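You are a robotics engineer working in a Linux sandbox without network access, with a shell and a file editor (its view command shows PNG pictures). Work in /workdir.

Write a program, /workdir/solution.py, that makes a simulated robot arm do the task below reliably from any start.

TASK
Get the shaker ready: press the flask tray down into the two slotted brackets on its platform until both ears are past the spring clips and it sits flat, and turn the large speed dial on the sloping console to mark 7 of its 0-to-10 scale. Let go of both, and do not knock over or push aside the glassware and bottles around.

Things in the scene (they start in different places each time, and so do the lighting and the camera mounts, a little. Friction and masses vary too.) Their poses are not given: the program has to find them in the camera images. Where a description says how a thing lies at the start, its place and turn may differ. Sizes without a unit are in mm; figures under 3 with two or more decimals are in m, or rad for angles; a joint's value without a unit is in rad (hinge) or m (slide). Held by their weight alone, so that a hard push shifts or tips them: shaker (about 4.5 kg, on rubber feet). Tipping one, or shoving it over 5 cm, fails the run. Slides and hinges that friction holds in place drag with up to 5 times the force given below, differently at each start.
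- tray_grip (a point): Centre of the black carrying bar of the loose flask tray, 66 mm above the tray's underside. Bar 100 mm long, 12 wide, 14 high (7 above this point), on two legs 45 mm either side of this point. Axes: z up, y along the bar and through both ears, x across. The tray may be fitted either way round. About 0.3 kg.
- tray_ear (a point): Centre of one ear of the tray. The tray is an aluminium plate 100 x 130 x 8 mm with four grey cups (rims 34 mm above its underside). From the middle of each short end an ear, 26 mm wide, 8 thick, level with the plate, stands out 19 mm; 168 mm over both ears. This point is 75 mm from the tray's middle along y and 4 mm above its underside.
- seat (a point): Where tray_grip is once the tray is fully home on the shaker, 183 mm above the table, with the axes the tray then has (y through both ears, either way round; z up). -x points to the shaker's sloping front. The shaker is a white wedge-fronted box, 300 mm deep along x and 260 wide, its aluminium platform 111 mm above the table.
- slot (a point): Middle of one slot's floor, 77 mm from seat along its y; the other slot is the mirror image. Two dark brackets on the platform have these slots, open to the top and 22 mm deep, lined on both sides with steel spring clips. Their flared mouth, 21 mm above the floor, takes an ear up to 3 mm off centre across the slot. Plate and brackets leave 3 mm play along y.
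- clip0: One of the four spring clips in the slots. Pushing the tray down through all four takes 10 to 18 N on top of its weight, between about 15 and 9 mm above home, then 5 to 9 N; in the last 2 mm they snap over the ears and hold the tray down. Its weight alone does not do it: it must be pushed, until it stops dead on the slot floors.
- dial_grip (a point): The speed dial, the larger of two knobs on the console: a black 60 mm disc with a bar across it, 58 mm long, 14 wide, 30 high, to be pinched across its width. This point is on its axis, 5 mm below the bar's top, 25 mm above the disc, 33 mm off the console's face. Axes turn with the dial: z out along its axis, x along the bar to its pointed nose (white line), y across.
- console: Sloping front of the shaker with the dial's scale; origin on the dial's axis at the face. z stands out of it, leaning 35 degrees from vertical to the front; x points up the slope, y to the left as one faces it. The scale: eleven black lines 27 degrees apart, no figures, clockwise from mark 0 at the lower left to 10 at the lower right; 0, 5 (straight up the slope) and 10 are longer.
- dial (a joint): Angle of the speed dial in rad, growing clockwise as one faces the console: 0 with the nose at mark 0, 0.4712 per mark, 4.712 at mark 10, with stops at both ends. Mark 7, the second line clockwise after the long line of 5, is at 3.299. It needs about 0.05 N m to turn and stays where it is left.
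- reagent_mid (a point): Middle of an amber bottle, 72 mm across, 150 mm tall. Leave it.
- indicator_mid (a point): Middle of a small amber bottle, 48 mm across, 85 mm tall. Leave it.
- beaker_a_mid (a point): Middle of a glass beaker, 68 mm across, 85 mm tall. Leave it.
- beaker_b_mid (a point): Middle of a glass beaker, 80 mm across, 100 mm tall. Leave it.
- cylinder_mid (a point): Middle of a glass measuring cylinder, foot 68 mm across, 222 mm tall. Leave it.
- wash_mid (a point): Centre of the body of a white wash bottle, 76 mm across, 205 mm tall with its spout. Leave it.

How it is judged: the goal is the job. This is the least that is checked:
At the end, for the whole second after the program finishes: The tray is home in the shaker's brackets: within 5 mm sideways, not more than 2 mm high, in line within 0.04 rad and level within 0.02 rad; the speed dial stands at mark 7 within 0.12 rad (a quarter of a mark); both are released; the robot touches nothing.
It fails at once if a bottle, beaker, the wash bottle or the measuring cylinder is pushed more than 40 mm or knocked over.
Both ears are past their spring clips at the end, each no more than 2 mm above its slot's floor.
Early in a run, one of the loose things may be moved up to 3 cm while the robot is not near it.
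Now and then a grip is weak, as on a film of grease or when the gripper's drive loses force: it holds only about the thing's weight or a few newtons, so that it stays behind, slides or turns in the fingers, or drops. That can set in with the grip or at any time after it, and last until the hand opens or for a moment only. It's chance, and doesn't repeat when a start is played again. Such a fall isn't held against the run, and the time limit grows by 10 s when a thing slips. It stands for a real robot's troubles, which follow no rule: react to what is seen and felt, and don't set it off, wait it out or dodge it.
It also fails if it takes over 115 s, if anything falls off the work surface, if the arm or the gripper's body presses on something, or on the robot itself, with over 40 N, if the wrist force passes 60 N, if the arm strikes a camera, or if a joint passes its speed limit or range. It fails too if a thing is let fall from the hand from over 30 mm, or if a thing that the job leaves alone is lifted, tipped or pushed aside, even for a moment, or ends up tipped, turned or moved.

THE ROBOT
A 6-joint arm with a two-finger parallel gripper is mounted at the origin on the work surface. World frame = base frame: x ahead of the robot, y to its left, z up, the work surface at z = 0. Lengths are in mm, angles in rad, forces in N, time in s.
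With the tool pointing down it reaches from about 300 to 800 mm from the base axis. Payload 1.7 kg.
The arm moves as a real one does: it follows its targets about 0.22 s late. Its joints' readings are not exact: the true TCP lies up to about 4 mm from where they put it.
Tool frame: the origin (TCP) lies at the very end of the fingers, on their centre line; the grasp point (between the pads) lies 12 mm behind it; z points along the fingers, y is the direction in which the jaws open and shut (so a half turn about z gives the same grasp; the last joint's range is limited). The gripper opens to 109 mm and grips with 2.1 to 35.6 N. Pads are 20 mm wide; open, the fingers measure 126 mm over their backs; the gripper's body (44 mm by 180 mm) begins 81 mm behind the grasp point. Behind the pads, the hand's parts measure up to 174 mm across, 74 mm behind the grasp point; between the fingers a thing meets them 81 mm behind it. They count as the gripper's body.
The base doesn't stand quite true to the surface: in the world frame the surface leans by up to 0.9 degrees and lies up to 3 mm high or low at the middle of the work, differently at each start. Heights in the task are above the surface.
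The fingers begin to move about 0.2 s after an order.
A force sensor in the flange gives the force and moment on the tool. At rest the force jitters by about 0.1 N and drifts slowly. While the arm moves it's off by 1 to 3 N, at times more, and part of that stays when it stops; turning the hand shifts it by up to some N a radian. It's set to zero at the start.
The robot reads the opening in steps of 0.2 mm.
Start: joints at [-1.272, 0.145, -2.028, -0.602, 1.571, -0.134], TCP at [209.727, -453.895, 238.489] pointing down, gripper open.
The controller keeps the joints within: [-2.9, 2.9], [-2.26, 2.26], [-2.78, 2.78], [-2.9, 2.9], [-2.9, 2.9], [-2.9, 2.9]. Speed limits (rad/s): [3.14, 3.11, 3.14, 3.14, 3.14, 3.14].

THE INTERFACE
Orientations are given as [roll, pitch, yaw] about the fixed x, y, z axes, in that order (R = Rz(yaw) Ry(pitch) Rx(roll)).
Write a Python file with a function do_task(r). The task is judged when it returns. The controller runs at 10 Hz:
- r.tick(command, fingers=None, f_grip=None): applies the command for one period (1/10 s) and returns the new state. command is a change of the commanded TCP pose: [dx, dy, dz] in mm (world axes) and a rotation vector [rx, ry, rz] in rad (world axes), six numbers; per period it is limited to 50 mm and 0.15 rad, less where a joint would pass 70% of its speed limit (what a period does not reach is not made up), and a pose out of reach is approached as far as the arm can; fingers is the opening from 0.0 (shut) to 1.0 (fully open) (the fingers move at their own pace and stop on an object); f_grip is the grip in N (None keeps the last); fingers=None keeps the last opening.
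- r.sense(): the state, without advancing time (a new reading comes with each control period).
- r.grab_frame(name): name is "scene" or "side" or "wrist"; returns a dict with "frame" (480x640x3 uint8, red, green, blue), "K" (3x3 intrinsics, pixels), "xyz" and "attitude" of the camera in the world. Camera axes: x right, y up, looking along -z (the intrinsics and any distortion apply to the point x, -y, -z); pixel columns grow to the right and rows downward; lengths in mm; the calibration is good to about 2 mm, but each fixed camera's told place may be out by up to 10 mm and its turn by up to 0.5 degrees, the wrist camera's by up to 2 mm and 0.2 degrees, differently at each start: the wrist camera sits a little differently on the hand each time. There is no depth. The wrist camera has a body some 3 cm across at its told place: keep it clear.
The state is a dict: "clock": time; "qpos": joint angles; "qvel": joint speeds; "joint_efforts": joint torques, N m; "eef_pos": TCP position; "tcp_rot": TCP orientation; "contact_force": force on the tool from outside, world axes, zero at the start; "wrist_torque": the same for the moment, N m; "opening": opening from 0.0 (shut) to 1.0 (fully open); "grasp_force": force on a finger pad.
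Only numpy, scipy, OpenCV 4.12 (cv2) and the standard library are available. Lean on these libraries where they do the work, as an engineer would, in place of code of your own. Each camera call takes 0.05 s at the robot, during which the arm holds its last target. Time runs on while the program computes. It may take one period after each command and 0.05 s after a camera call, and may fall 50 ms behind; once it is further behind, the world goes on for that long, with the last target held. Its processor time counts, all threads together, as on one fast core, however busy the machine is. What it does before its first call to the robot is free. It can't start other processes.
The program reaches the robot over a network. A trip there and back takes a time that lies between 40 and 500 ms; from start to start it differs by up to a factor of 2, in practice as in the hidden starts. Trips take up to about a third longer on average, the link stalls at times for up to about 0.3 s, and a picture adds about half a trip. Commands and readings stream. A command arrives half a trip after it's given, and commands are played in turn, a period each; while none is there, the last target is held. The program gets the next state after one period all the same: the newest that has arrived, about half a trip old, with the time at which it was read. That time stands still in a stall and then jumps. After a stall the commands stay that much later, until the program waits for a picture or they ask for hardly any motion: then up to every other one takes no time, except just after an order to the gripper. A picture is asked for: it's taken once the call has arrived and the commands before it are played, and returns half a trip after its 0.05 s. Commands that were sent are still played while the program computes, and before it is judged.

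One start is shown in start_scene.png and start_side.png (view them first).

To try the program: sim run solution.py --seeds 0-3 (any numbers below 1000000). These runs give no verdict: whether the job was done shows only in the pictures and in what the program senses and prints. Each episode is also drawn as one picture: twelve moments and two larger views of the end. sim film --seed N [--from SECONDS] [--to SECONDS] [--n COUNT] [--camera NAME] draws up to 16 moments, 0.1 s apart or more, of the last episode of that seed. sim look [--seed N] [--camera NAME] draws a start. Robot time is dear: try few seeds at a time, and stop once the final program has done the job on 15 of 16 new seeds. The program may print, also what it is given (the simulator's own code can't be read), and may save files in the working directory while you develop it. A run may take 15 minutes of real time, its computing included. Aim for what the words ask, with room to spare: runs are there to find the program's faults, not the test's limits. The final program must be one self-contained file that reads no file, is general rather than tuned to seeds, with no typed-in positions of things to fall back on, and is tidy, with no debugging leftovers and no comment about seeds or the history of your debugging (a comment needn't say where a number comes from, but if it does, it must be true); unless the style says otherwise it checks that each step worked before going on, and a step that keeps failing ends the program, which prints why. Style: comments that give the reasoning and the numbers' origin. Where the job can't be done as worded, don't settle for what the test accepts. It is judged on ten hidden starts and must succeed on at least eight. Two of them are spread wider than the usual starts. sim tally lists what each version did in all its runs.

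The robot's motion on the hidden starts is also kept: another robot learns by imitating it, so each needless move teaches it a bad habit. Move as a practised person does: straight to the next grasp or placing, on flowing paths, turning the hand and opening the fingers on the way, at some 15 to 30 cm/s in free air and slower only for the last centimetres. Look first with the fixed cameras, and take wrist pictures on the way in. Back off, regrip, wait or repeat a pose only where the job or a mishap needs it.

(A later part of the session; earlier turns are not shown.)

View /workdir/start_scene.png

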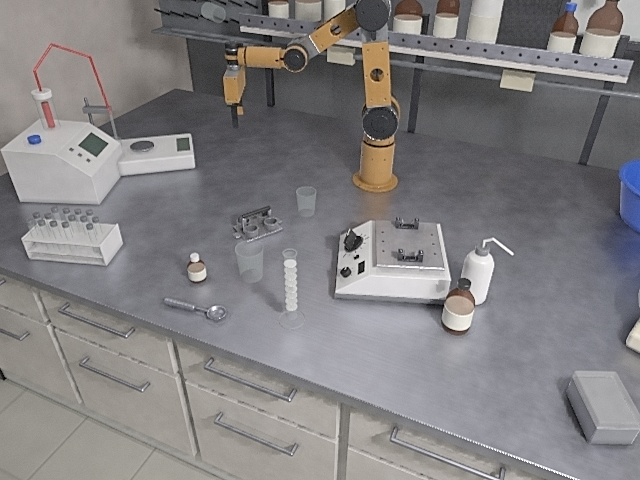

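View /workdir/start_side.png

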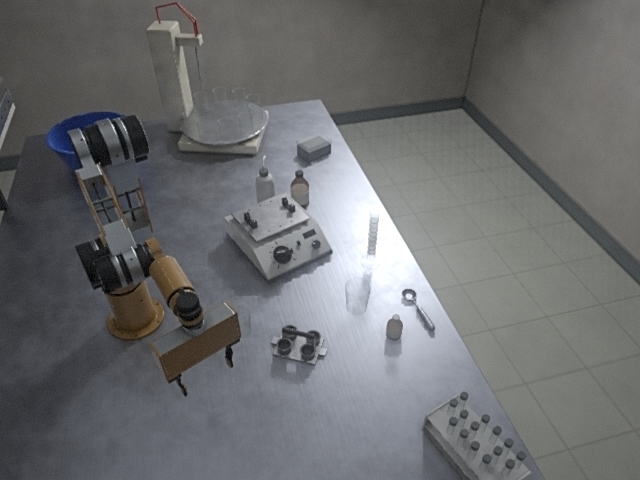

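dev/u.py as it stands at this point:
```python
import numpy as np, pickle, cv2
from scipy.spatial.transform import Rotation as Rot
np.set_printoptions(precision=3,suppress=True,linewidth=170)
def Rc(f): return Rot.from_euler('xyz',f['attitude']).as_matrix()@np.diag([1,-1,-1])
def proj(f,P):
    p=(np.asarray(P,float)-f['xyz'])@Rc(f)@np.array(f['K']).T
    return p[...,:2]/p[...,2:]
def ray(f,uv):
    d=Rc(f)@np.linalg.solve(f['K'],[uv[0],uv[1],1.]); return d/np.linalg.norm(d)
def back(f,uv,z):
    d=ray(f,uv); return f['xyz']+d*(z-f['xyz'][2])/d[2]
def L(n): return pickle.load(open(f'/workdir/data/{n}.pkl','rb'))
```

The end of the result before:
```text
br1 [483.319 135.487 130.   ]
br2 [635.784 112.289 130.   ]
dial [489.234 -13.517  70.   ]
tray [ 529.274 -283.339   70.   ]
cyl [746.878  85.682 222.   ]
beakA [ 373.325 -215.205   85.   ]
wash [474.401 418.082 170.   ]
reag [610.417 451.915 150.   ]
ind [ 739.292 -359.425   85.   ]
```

```bash
cd /workdir; cat > dev/survey.py <<'E'
import numpy as np, pickle
from scipy.spatial.transform import Rotation as Rot
def do_task(r):
    s=r.sense(); log=[]; frames=[]
    st={'p':np.array([209.727,-453.895,238.489]),'R':Rot.from_euler('xyz',[np.pi,0,-1.138])}
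    def tick(c,f=None):
        s=r.tick(c,f); log.append((st['p'].copy(),st['R'].as_rotvec(),s)); return s
    def go(p,R,v=250,f=None):
        p=np.array(p,float); p0=st['p'].copy(); R0=st['R']; w=(R*R0.inv()).as_rotvec()
        n=int(max(np.linalg.norm(p-p0)/v,np.linalg.norm(w)/1.0)*15)+3
        for i in range(1,n+1):
            u=i/n;u=u*u*(3-2*u); q=p0+(p-p0)*u; Q=Rot.from_rotvec(w*u)*R0
            c=np.r_[q-st['p'],(Q*st['R'].inv()).as_rotvec()]; st['p']=q; st['R']=Q; tick(c,f)
        for i in range(6): s=tick(np.zeros(6))
        fr=r.grab_frame('wrist'); fr['s']=r.sense(); frames.append(fr)
        print(len(frames)-1,np.round(fr['s']['eef_pos']-p,2),np.round(fr['s']['qpos'],2),np.round(fr['s']['contact_force'],1),fr['s']['clock'])
    down=lambda y:Rot.from_euler('xyz',[np.pi,0,y])
    go([490,-260,230],down(-1.0))
    go([529,-283,150],down(0.3))
    go([529,-283,115],down(0.5))
    ps=1.42; S=Rot.from_euler('z',ps); seat=np.array([560,124,0.])
    n=S.apply([-np.sin(.611),0,np.cos(.611)]); d=np.array([489,-13,70.])
    tilt=lambda a:Rot.from_rotvec(S.apply([0,-a,0]))
    go(d+n*170,tilt(.611)*down(ps))
    go(d+n*80,tilt(.611)*down(ps))
    go(d+n*90,tilt(.611)*down(ps-1.57))
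    go(seat+S.apply([-110,0,290]),down(ps))
    go(seat+S.apply([-60,0,220]),down(ps))
    go(seat+S.apply([-30,75,175]),down(ps))
    go(seat+S.apply([-40,0,200]),tilt(.7)*down(ps))
    go(seat+S.apply([0,50,175]),down(ps-1.57))
    go(seat+S.apply([0,-20,190]),Rot.from_rotvec(S.apply([-.6,0,0]))*down(ps-1.57))
    go(seat+S.apply([-40,0,330]),down(ps-1.57))
    go(seat+S.apply([0,0,230]),down(ps-3.1))
    pickle.dump(dict(log=log,frames=frames),open('/workdir/data/survey0.pkl','wb'))
E
sim run dev/survey.py --seeds 0; cd dev; python3 - <<'E'
from u import *
F=L('survey0')['frames']
ims=[cv2.putText(f['frame'][...,::-1].copy(),str(i),(5,20),0,.7,(0,0,255),2) for i,f in enumerate(F)]
ims+=[ims[0]*0]*4
cv2.imwrite('../pics/a.png',np.vstack([np.hstack(ims[i:i+3]) for i in (0,3,6)]))
cv2.imwrite('../pics/b.png',np.vstack([np.hstack(ims[i:i+3]) for i in (9,12)]))
E
```

View /workdir/pics/a.png

View /workdir/pics/b.png

```text
seed 0: ran (38.69 s)
  peaks (forces smoothed over 0.04 s; joint_speed as a share of its limit): {'wrist_N': 0.8, 'joint_speed': 0.65}
  printed:
    0 [-0.07 -0.09  0.06] [-0.61  0.3  -1.86 -0.59  1.57  0.39] [-1.  -0.1 -1.1] 3.1583
    1 [-0.04  0.05 -0.02] [-0.6   0.54 -1.81 -0.78  1.57 -0.9 ] [-7.1 -3.4 -0.6] 6.4
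    2 [ 0.1  -0.07  0.22] [-0.6   0.62 -1.84 -0.89  1.57 -1.1 ] [-6.6 -4.9 -0. ] 7.9917
    3 [-0.02 -0.01 -0.1 ] [-0.61  0.22 -1.98 -0.32  2.11 -2.11] [-5.3 -8.7 -2.7] 10.8667
    4 [ 0.12 -0.15  0.29] [-0.52  0.37 -2.16 -0.72  2.14 -2.01] [-4.9 -8.6 -2.3] 12.6167
    5 [-0.01  0.04 -0.05] [-0.53  0.35 -2.15 -0.67  2.13 -0.45] [-5.7 -0.7  1.3] 16.1917
    6 [-0.06 -0.05 -0.1 ] [-0.1   0.19 -1.78 -0.39  1.57 -1.52] [-5.  -9.6 -0.4] 19.8083
    7 [ 0.07 -0.07  0.22] [-0.    0.31 -1.88 -0.62  1.57 -1.42] [-5.5 -9.5 -0.3] 21.6083
    8 [ 0.19 -0.13  0.08] [ 0.08  0.26 -2.16 -0.86  1.57 -1.34] [ -5.2 -10.   -0.1] 23.35
    9 [-0.05  0.31  0.37] [-0.23  0.39 -2.04 -0.78  2.27 -1.68] [-5.3 -8.5 -3. ] 25.6167
    10 [-0.03 -0.07 -0.13] [ 0.12  0.34 -2.05 -0.82  1.57  0.27] [-5.8 -1.9 -1.1] 29.3917
    11 [0.11 0.03 0.57] [ 0.16  0.7  -2.21 -1.91  1.4   0.26] [-4.8 -1.6 -2.5] 31.5667
    12 [-0.05  0.25 -0.46] [ 0.03  0.2  -1.62 -0.24  1.57  0.18] [-5.4 -1.3 -1. ] 33.75
    13 [ 0.02 -0.03  0.1 ] [ 0.1   0.34 -1.8  -0.57  1.57  1.78] [ 3.1 -1.9  0.4] 37.3
seed 0 drawn, picture: /workdir/pics/film_27_0.png
1 run
```

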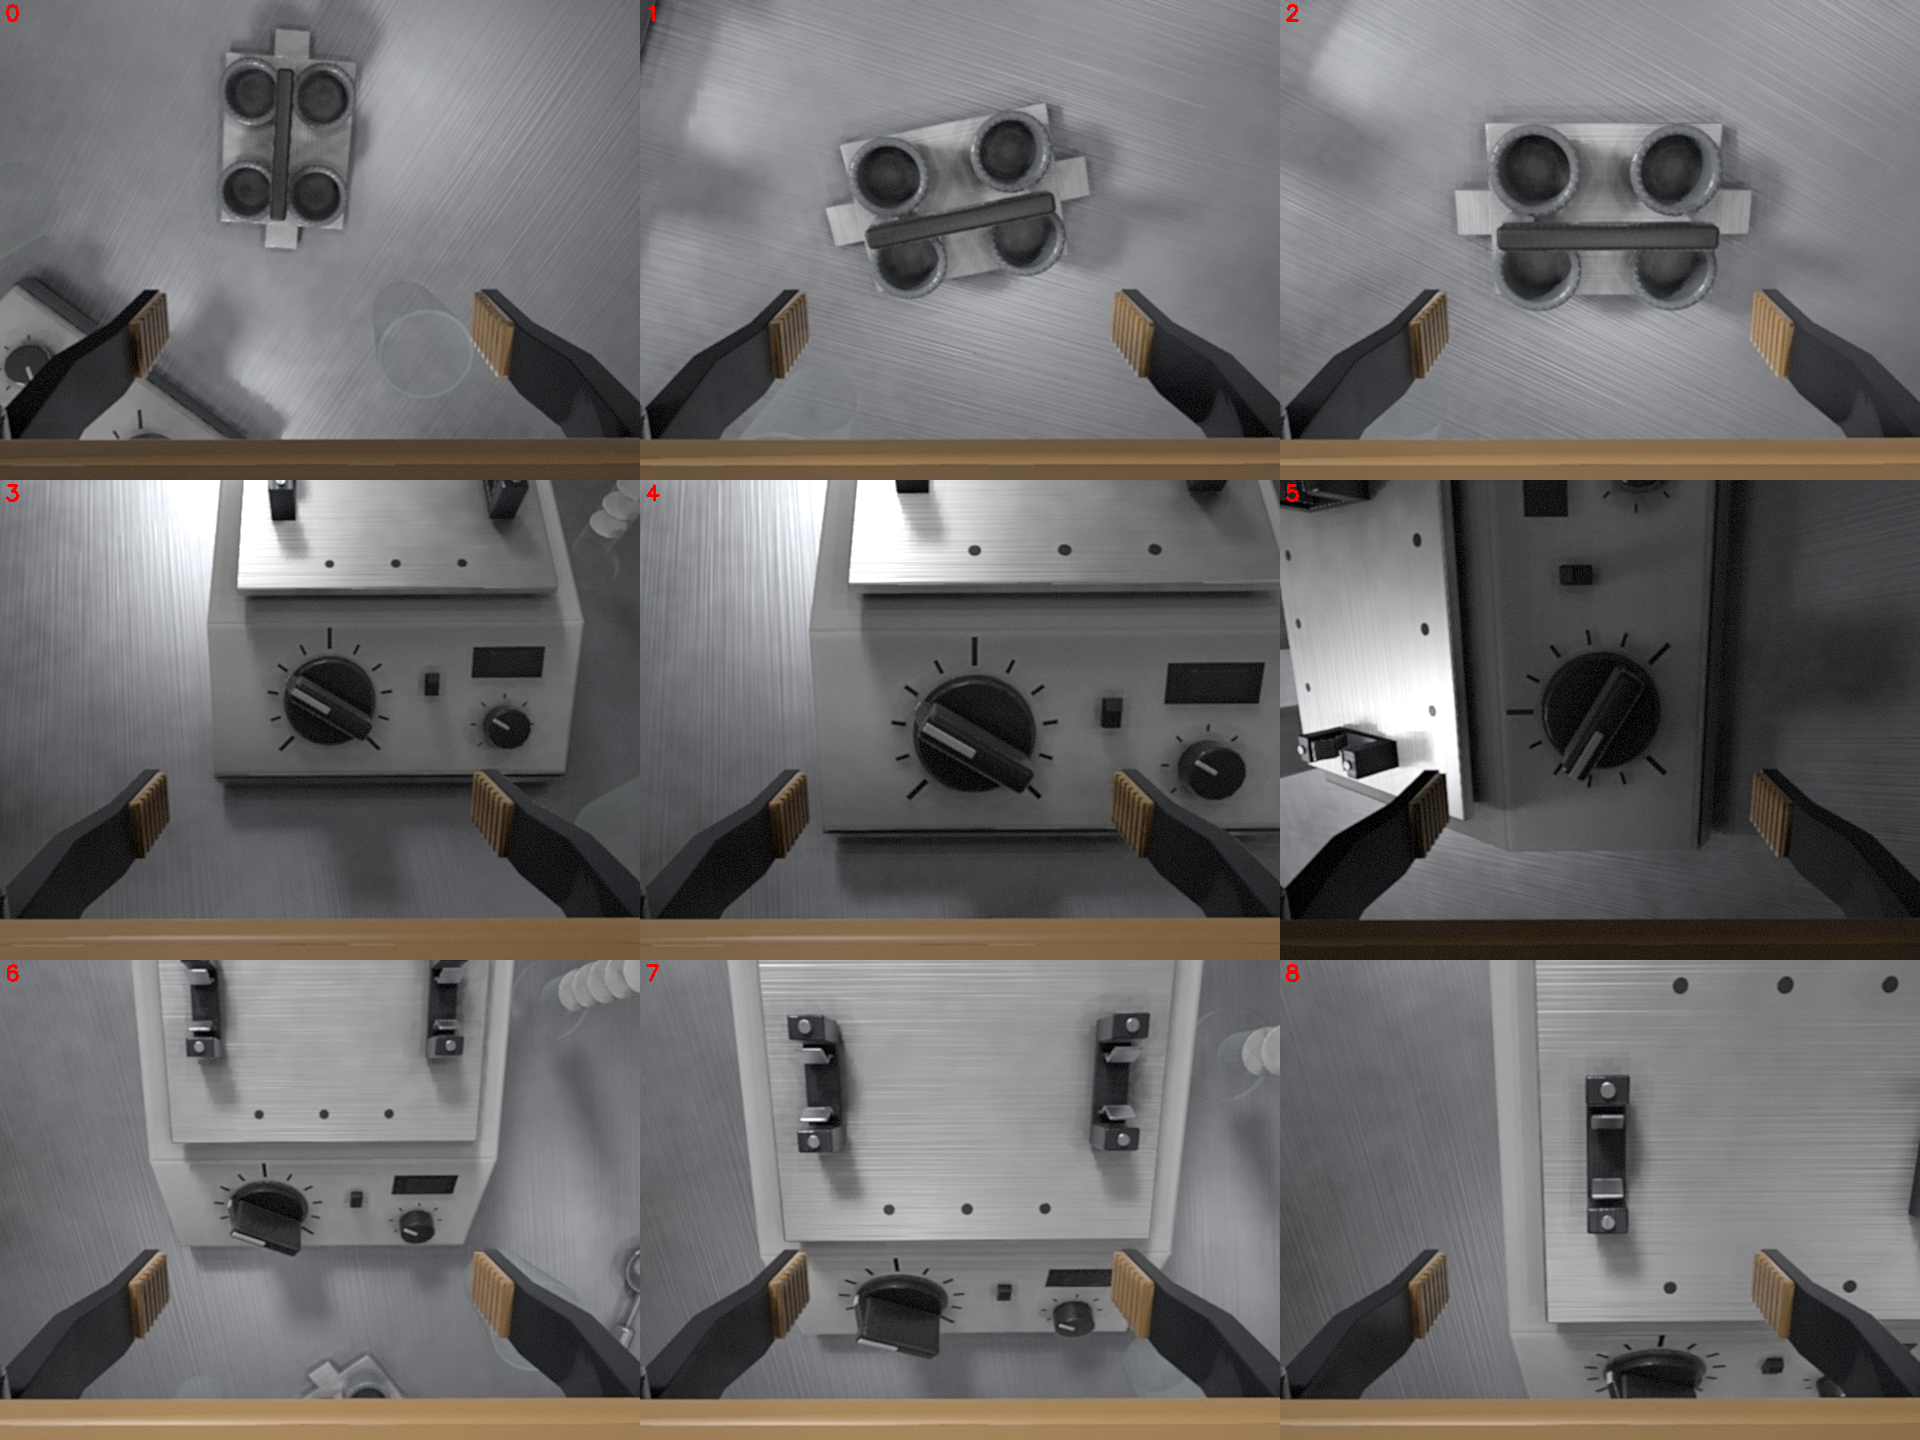

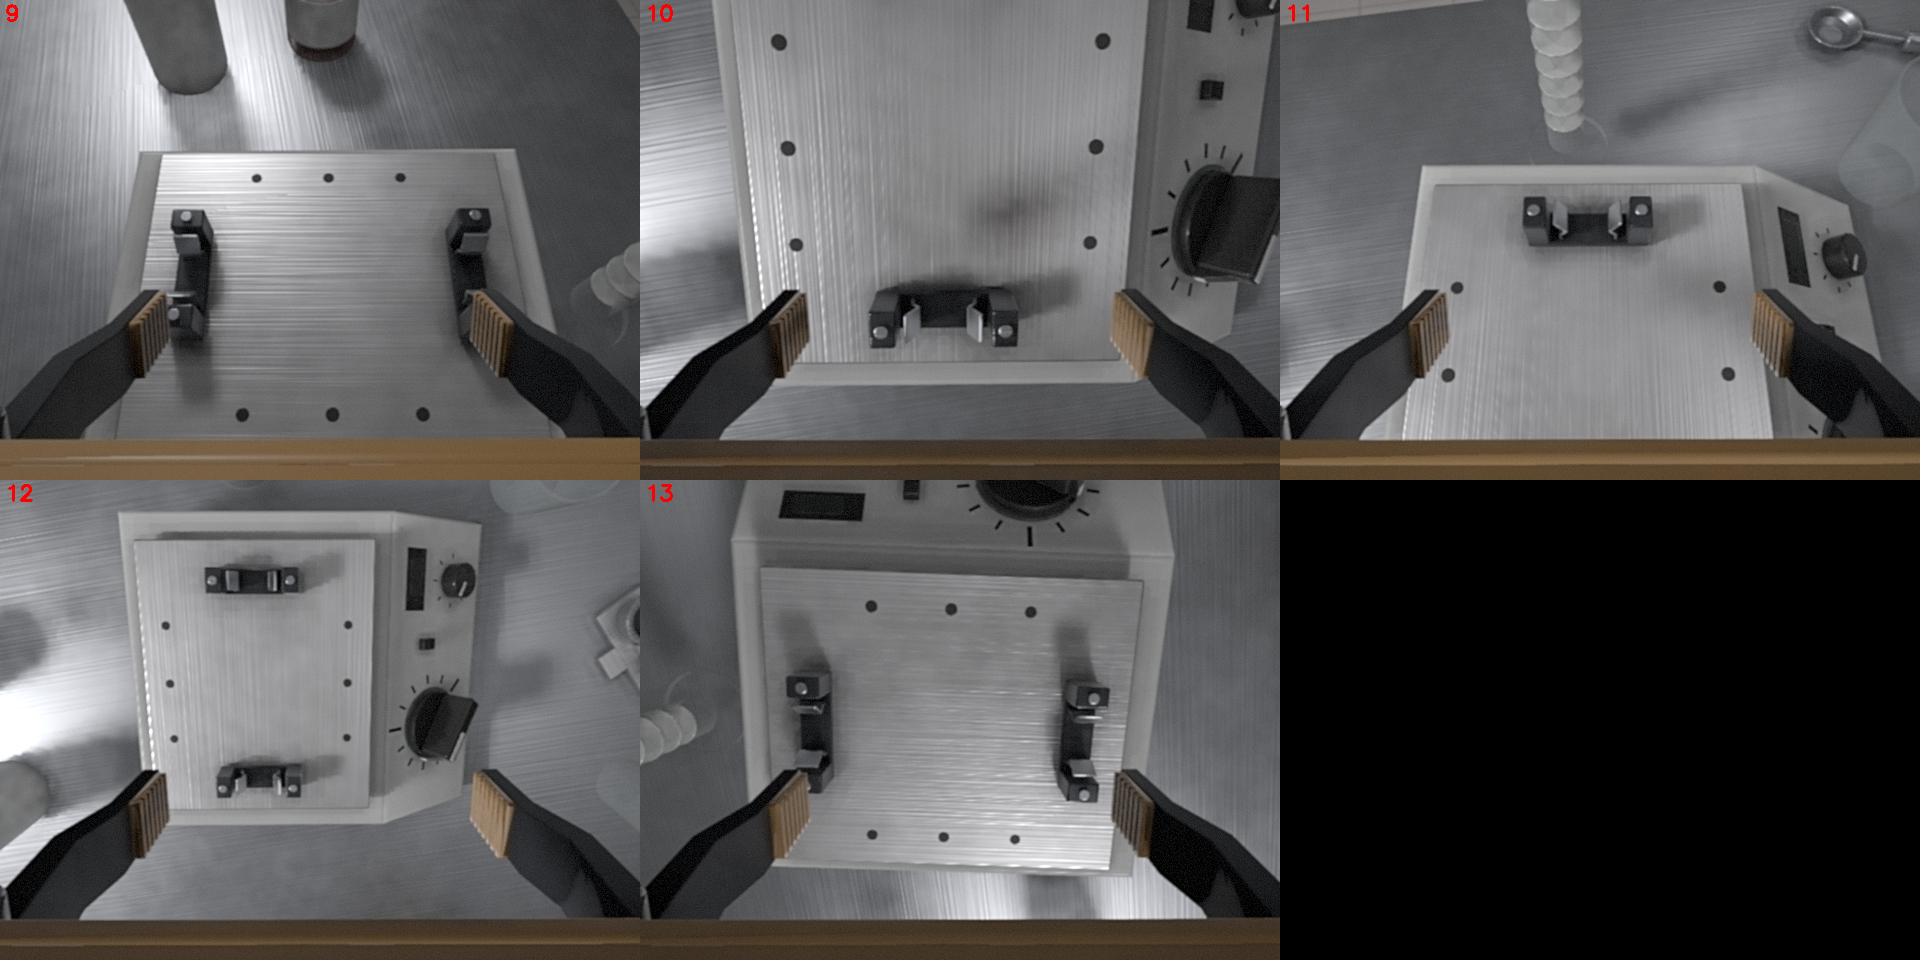

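```bash
cd /workdir/dev; cat > ba.py <<'E'
from u import *
from scipy.optimize import least_squares
D=L('survey0');F=D['frames']
O={3:dict(FL=(329,84),FM=(396,83),FR=(462,83)),4:dict(FL=(334,70),FM=(424,70),FR=(515,69)),
5:dict(FR=(137,60),FM=(145,149),FL=(152,231),BM=(18,143),BL=(28,207)),
6:dict(FL=(259,154),FM=(324,154),FR=(389,153),sFL=(199,87),sFR=(450,85)),
7:dict(FL=(249,250),FM=(327,249),FR=(405,248),sBL=(165,66),sFL=(173,182),sBR=(492,65),sFR=(483,180)),
8:dict(BL=(400,25),BM=(505,25),BR=(610,24),FL=(390,328),FR=(570,326),sBL=(328,130),sFL=(328,263)),
9:dict(BL=(257,178),BM=(328,178),BR=(400,177),FL=(242,415),FM=(332,414),FR=(422,414),sBL=(186,216),sFL=(173,314),sBR=(475,215)),
10:dict(BR=(139,42),BM=(148,148),BL=(156,244),FR=(463,41),FM=(456,146),FL=(450,242),sBL=(240,332),sFL=(366,331)),
11:dict(BR=(177,287),BM=(168,375),FR=(440,286),FM=(448,374),sBR=(253,210),sFR=(362,209)),
12:dict(BR=(166,145),BM=(170,203),BL=(174,258),FR=(348,145),FM=(347,203),FL=(346,257),sBR=(212,100),sFR=(291,100),sBL=(223,309),sFL=(294,309)),
13:dict(FR=(231,126),FM=(311,129),FL=(390,132),BR=(232,354),BM=(303,357),BL=(375,359),sFR=(161,208),sFL=(454,218),sBL=(444,315))}
M={3:dict(m0=(286,264),m2=(273,212),m3=(283,186),m4=(303,169),m5=(330,157),m6=(356,169),m7=(377,186),m8=(387,211),m9=(385,238),m1=(275,238)),
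4:dict(m0=(277,309),m1=(262,276),m2=(259,242),m3=(271,210),m4=(298,187),m5=(335,171),m6=(370,187),m7=(398,210),m8=(410,242),m9=(406,276)),
5:dict(m0=(376,285),m1=(343,300),m4=(255,262),m5=(240,232),m6=(253,199),m7=(276,172),m8=(309,157),m9=(344,159),m10=(380,173)),
6:dict(m5=(264,209),m4=(243,214),m6=(287,214),m7=(305,226),m8=(316,243),m3=(227,226),m2=(220,243)),
13:dict(m5=(390,56),m6=(358,45),m4=(421,47),m7=(334,28),m3=(444,31)),
12:dict(m5=(395,250),m6=(402,230),m7=(413,214),m8=(427,204),m4=(402,268),m3=(410,280))}
def cen(f,uv,sg,r):
    g=cv2.cvtColor(f['frame'],7).astype(np.float32)*sg
    for _ in range(4):
        p=cv2.getRectSubPix(g,(2*r+1,2*r+1),tuple(map(float,uv))); p=cv2.resize(p,None,fx=5,fy=5,interpolation=cv2.INTER_CUBIC)
        c=p.shape[0]//2; th=(p[c-5:c+6,c-5:c+6].max()+np.percentile(p,30))/2
        n,l=cv2.connectedComponents((p>th).astype(np.uint8)); 
        if l[c,c]==0: break
        y,x=np.nonzero(l==l[c,c]); uv=np.array(uv)+[(x.mean()-c)/5,(y.mean()-c)/5]
    return np.array(uv,float)
obs=[]
for i in O:
    for k,uv in {**O[i],**M.get(i,{})}.items():
        c=cen(F[i],uv,1 if k[0]=='s' else -1,9 if k[0]=='s' else 16)
        if np.hypot(*(c-uv))>2: print('skip',i,k,c-uv); continue
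        obs.append((i,k,c))
names=sorted({k for _,k,_ in obs}); X={}
for k in names:
    A=0;b=0
    for i,kk,uv in obs:
        if kk==k: d=ray(F[i],uv);Q=np.eye(3)-np.outer(d,d);A=A+Q;b=b+Q@F[i]['xyz']
    if sum(kk==k for _,kk,_ in obs)>1: X[k]=np.linalg.solve(A,b)
names=list(X); obs=[o for o in obs if o[1] in X]; ids=list(O)
def cam(i,x):
    f=dict(F[i]); e=x[8+3*len(names):].reshape(-1,6)[ids.index(i)]; R=Rot.from_euler('xyz',f['attitude'])
    f['xyz']=f['xyz']+R.apply(x[:3])+e[:3]; f['attitude']=(Rot.from_rotvec(e[3:])*R*Rot.from_rotvec(x[3:6])).as_euler('xyz'); return f
def res(x):
    P=x[8:8+3*len(names)].reshape(-1,3); C={i:cam(i,x) for i in ids}; r=[]
    for i,k,uv in obs:
        K=np.array(F[i]['K']); p=(proj(C[i],P[names.index(k)])-K[:2,2])/K[0,0]; p=p*(1+x[6]*p@p+x[7])*K[0,0]+K[:2,2]; r+=list((p-uv)/.25)
    return np.r_[r,x[:3]/1.2,x[3:6]/.002,x[7]/.005,(x[8+3*len(names):].reshape(-1,6)/[.5,.5,.5,.002,.002,.002]).ravel()]
x=np.r_[np.zeros(8),np.ravel([X[k] for k in names]),np.zeros(6*len(ids))]
s=least_squares(res,x,loss='soft_l1',x_scale='jac');x=s.x
print('he',x[:3],x[3:6]*57.3,'k1,f',x[6:8],'rms',np.std(s.fun[:2*len(obs)])*.25); print(x[8+3*len(names):].reshape(-1,6)*[1,1,1,57,57,57])
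P=dict(zip(names,x[8:8+3*len(names)].reshape(-1,3)))
H=np.array([P[k] for k in 'FL FM FR BL BM BR'.split()]);o=H.mean(0);ex=H[3:].mean(0)-H[:3].mean(0);ex/=np.linalg.norm(ex)
ey=P['sFL']+P['sBL']-P['sFR']-P['sBR']+H[0]+H[3]-H[2]-H[5];ey-=ex*(ey@ex);ey/=np.linalg.norm(ey);R=np.c_[ex,ey,np.cross(ex,ey)];o=o-R[:,2]*111
print(o,Rot.from_matrix(R).as_euler('xyz'))
for k in names: print(k,(P[k]-o)@R)
pickle.dump(dict(o=o,R=R,C={i:cam(i,x) for i in ids},k=x[6:8],he=x[:6]),open('../data/ba.pkl','wb'))
for f in F:
    T=Rot.from_euler('xyz',f['s']['tcp_rot']); print(T.inv().apply(f['xyz']-f['s']['eef_pos']),(T.inv()*Rot.from_matrix(Rc(f))).as_euler('xyz'))
E
python3 ba.py
```

```text
skip 3 m9 [-2.202 -0.601]
skip 5 m1 [-0.348 -2.45 ]
skip 12 sFL [-1.879 -0.987]
he [1.339 2.858 0.469] [-0.024  0.108 -0.826] k1,f [ 0.    -0.001] rms 0.625916702265607
[[ 0.071  0.013 -0.299 -0.008 -0.01  -0.023]
 [ 0.059  0.069 -0.31  -0.009  0.001 -0.045]
 [ 0.263 -0.004  0.003 -0.047  0.008 -0.034]
 [ 0.359  0.29   0.365 -0.07   0.027  0.033]
 [-0.022  0.039  0.08  -0.01   0.004  0.003]
 [-0.253 -0.184  0.011 -0.032  0.035 -0.031]
 [-0.107  0.018 -0.117  0.038  0.064  0.027]
 [-0.082 -0.041  0.109 -0.037  0.027 -0.011]
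 [-0.044  0.166  0.386  0.037 -0.017 -0.   ]
 [-0.099 -0.178 -0.031  0.005 -0.079  0.016]
 [-0.081 -0.169 -0.141 -0.006 -0.023 -0.025]]
[566.929 130.143   3.079] [ 0.003 -0.008  1.411]
BL [ 70.139  45.118 110.983]
BM [ 70.178  -0.012 111.025]
BR [ 70.175 -45.106 110.992]
FL [-70.179  45.129 110.977]
FM [-70.158   0.006 111.003]
FR [-70.154 -45.135 111.02 ]
m0 [-176.117   76.388   43.142]
m1 [-160.477   84.139   52.644]
m2 [-145.553   85.351   65.411]
m3 [-130.616   77.949   75.   ]
m4 [-120.343   63.65    81.843]
m5 [-113.897   45.157   86.442]
m6 [-120.371   26.605   82.057]
m7 [-130.643   12.027   74.918]
m8 [-145.384    4.659   65.07 ]
m9 [-160.931    6.316   54.236]
sBL [ 27.483  77.275 140.45 ]
sBR [ 27.371 -76.906 140.528]
sFL [-26.687  77.234 140.41 ]
sFR [-26.738 -77.018 140.28 ]
[  64.321   -2.298 -161.822] [-0.238  0.001  1.571]
[  64.284   -2.396 -161.804] [-0.239  0.001  1.571]
[  64.342   -2.343 -162.017] [-0.238  0.001  1.571]
[  64.194   -2.419 -161.675] [-0.239  0.001  1.571]
[  64.418   -2.375 -162.107] [-0.239  0.001  1.57 ]
[  64.289   -2.43  -161.68 ] [-0.239  0.001  1.57 ]
[  64.271   -2.398 -161.735] [-0.238  0.001  1.571]
[  64.219   -2.396 -162.028] [-0.238  0.001  1.571]
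[  64.265   -2.26  -161.842] [-0.239  0.001  1.571]
[  64.756   -2.682 -161.716] [-0.24   0.001  1.57 ]
[  64.299   -2.312 -161.651] [-0.239  0.001  1.57 ]
[  64.586   -2.371 -162.149] [-0.239  0.001  1.571]
[  64.237   -3.044 -160.973] [-0.238  0.001  1.57 ]
[  64.354   -2.43  -161.921] [-0.239  0.001  1.57 ]
```

```bash
cd /workdir/dev; sed -i 's#x\[3:6\]/.002#x[3:6]/.02#; s#x\[:3\]/1.2#x[:3]/4#; s#\[.5,.5,.5,.002,.002,.002\]#[1,1,1,.004,.004,.004]#; s#loss=.soft_l1.,##' ba.py; python3 ba.py; cat > rect.py <<'E'
from u import *
B=L('ba');o,R,C=B['o'],B['R'],B['C']
def rect(f,org,ex,ey,xr,yr,s=4,step=10):
    a=np.arange(xr[0],xr[1],1/s);b=np.arange(yr[0],yr[1],1/s)
    P=np.array(org)+a[None,:,None]*np.array(ex)+b[:,None,None]*np.array(ey)
    uv=proj(f,P@R.T+o).astype(np.float32); im=cv2.remap(f['frame'][...,::-1],uv[...,0],uv[...,1],cv2.INTER_CUBIC)
    im=(255*(im/255.)**.7).astype(np.uint8)
    for v in range(xr[0],xr[1],step):
        cv2.putText(im,str(v),(int((v-xr[0])*s)-8,10),0,.35,(0,0,255))
        for w in range(yr[0],yr[1],step): cv2.circle(im,(int((v-xr[0])*s),int((w-yr[0])*s)),1,(0,0,255),-1)
    for w in range(yr[0],yr[1],step): cv2.putText(im,str(w),(0,int((w-yr[0])*s)+4),0,.35,(0,0,255))
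    return im
if __name__=='__main__':
    c,s=np.cos(.6109),np.sin(.6109)
    cv2.imwrite('../pics/a.png',np.vstack([rect(C[3],[-150.5,45,61],[0,-1,0],[-c,0,-s],(-100,190),(-80,80),5),rect(C[4],[-150.5,45,61],[0,-1,0],[-c,0,-s],(-100,190),(-80,80),5)]))
    F=L('survey0')['frames']
    z=lambda i,x,y,w=160,h=120:(255*(cv2.resize(F[i]['frame'][y:y+h,x:x+w,::-1],(800,600),interpolation=cv2.INTER_CUBIC)/255.)**.7).astype(np.uint8)
    cv2.imwrite('../pics/b.png',np.vstack([np.hstack([z(2,165,100,320,240),z(0,130,20,320,240)]),np.hstack([z(8,220,110,216,162),z(11,230,170)]),np.hstack([z(4,230,170,216,162),z(5,220,150,216,162)])]))
E
python3 rect.py
```

View /workdir/pics/a.png

View /workdir/pics/b.png

```text
skip 3 m9 [-2.202 -0.601]
skip 5 m1 [-0.348 -2.45 ]
skip 12 sFL [-1.879 -0.987]
he [2.226 2.685 0.39 ] [-0.072  0.266 -0.985] k1,f [-0.008 -0.007] rms 0.4632247962347518
[[-0.35   0.017 -1.807  0.042  0.067 -0.169]
 [-0.663  0.237 -1.332 -0.011  0.07  -0.248]
 [ 0.877  0.878 -0.216 -0.285  0.38  -0.058]
 [ 2.082  1.682  1.188 -0.475  0.344  0.207]
 [-0.133 -0.215  0.144 -0.045  0.012  0.118]
 [-0.07  -0.539  0.305  0.073  0.253  0.033]
 [-0.362 -0.464  0.062  0.149 -0.021 -0.024]
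 [ 0.33  -0.174  0.162 -0.028  0.04   0.05 ]
 [ 0.434  0.431  0.588 -0.132 -0.147 -0.037]
 [-2.067 -0.574  1.097 -0.053 -0.519  0.247]
 [-0.078 -1.278 -0.19   0.033 -0.067 -0.044]]
[566.675 129.859   2.983] [ 0.008 -0.009  1.409]
BL [ 70.583  45.484 111.008]
BM [ 70.772   0.026 110.948]
BR [ 70.878 -45.511 111.045]
FL [-70.759  45.403 111.027]
FM [-70.733   0.039 110.979]
FR [-70.742 -45.442 110.995]
m0 [-177.087   76.753   44.017]
m1 [-160.885   84.555   51.94 ]
m2 [-147.115   85.457   67.816]
m3 [-131.368   77.944   75.691]
m4 [-120.94    63.634   81.802]
m5 [-114.871   45.317   86.941]
m6 [-121.083   27.042   82.226]
m7 [-131.665   12.66    75.648]
m8 [-146.755    5.251   66.391]
m9 [-161.947    6.741   54.831]
sBL [ 27.513  77.929 140.593]
sBR [ 27.73  -77.416 140.744]
sFL [-26.96   77.881 140.478]
sFR [-26.869 -77.603 140.322]
[  64.321   -2.298 -161.822] [-0.238  0.001  1.571]
[  64.284   -2.396 -161.804] [-0.239  0.001  1.571]
[  64.342   -2.343 -162.017] [-0.238  0.001  1.571]
[  64.194   -2.419 -161.675] [-0.239  0.001  1.571]
[  64.418   -2.375 -162.107] [-0.239  0.001  1.57 ]
[  64.289   -2.43  -161.68 ] [-0.239  0.001  1.57 ]
[  64.271   -2.398 -161.735] [-0.238  0.001  1.571]
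[  64.219   -2.396 -162.028] [-0.238  0.001  1.571]
[  64.265   -2.26  -161.842] [-0.239  0.001  1.571]
[  64.756   -2.682 -161.716] [-0.24   0.001  1.57 ]
[  64.299   -2.312 -161.651] [-0.239  0.001  1.57 ]
[  64.586   -2.371 -162.149] [-0.239  0.001  1.571]
[  64.237   -3.044 -160.973] [-0.238  0.001  1.57 ]
[  64.354   -2.43  -161.921] [-0.239  0.001  1.57 ]
```

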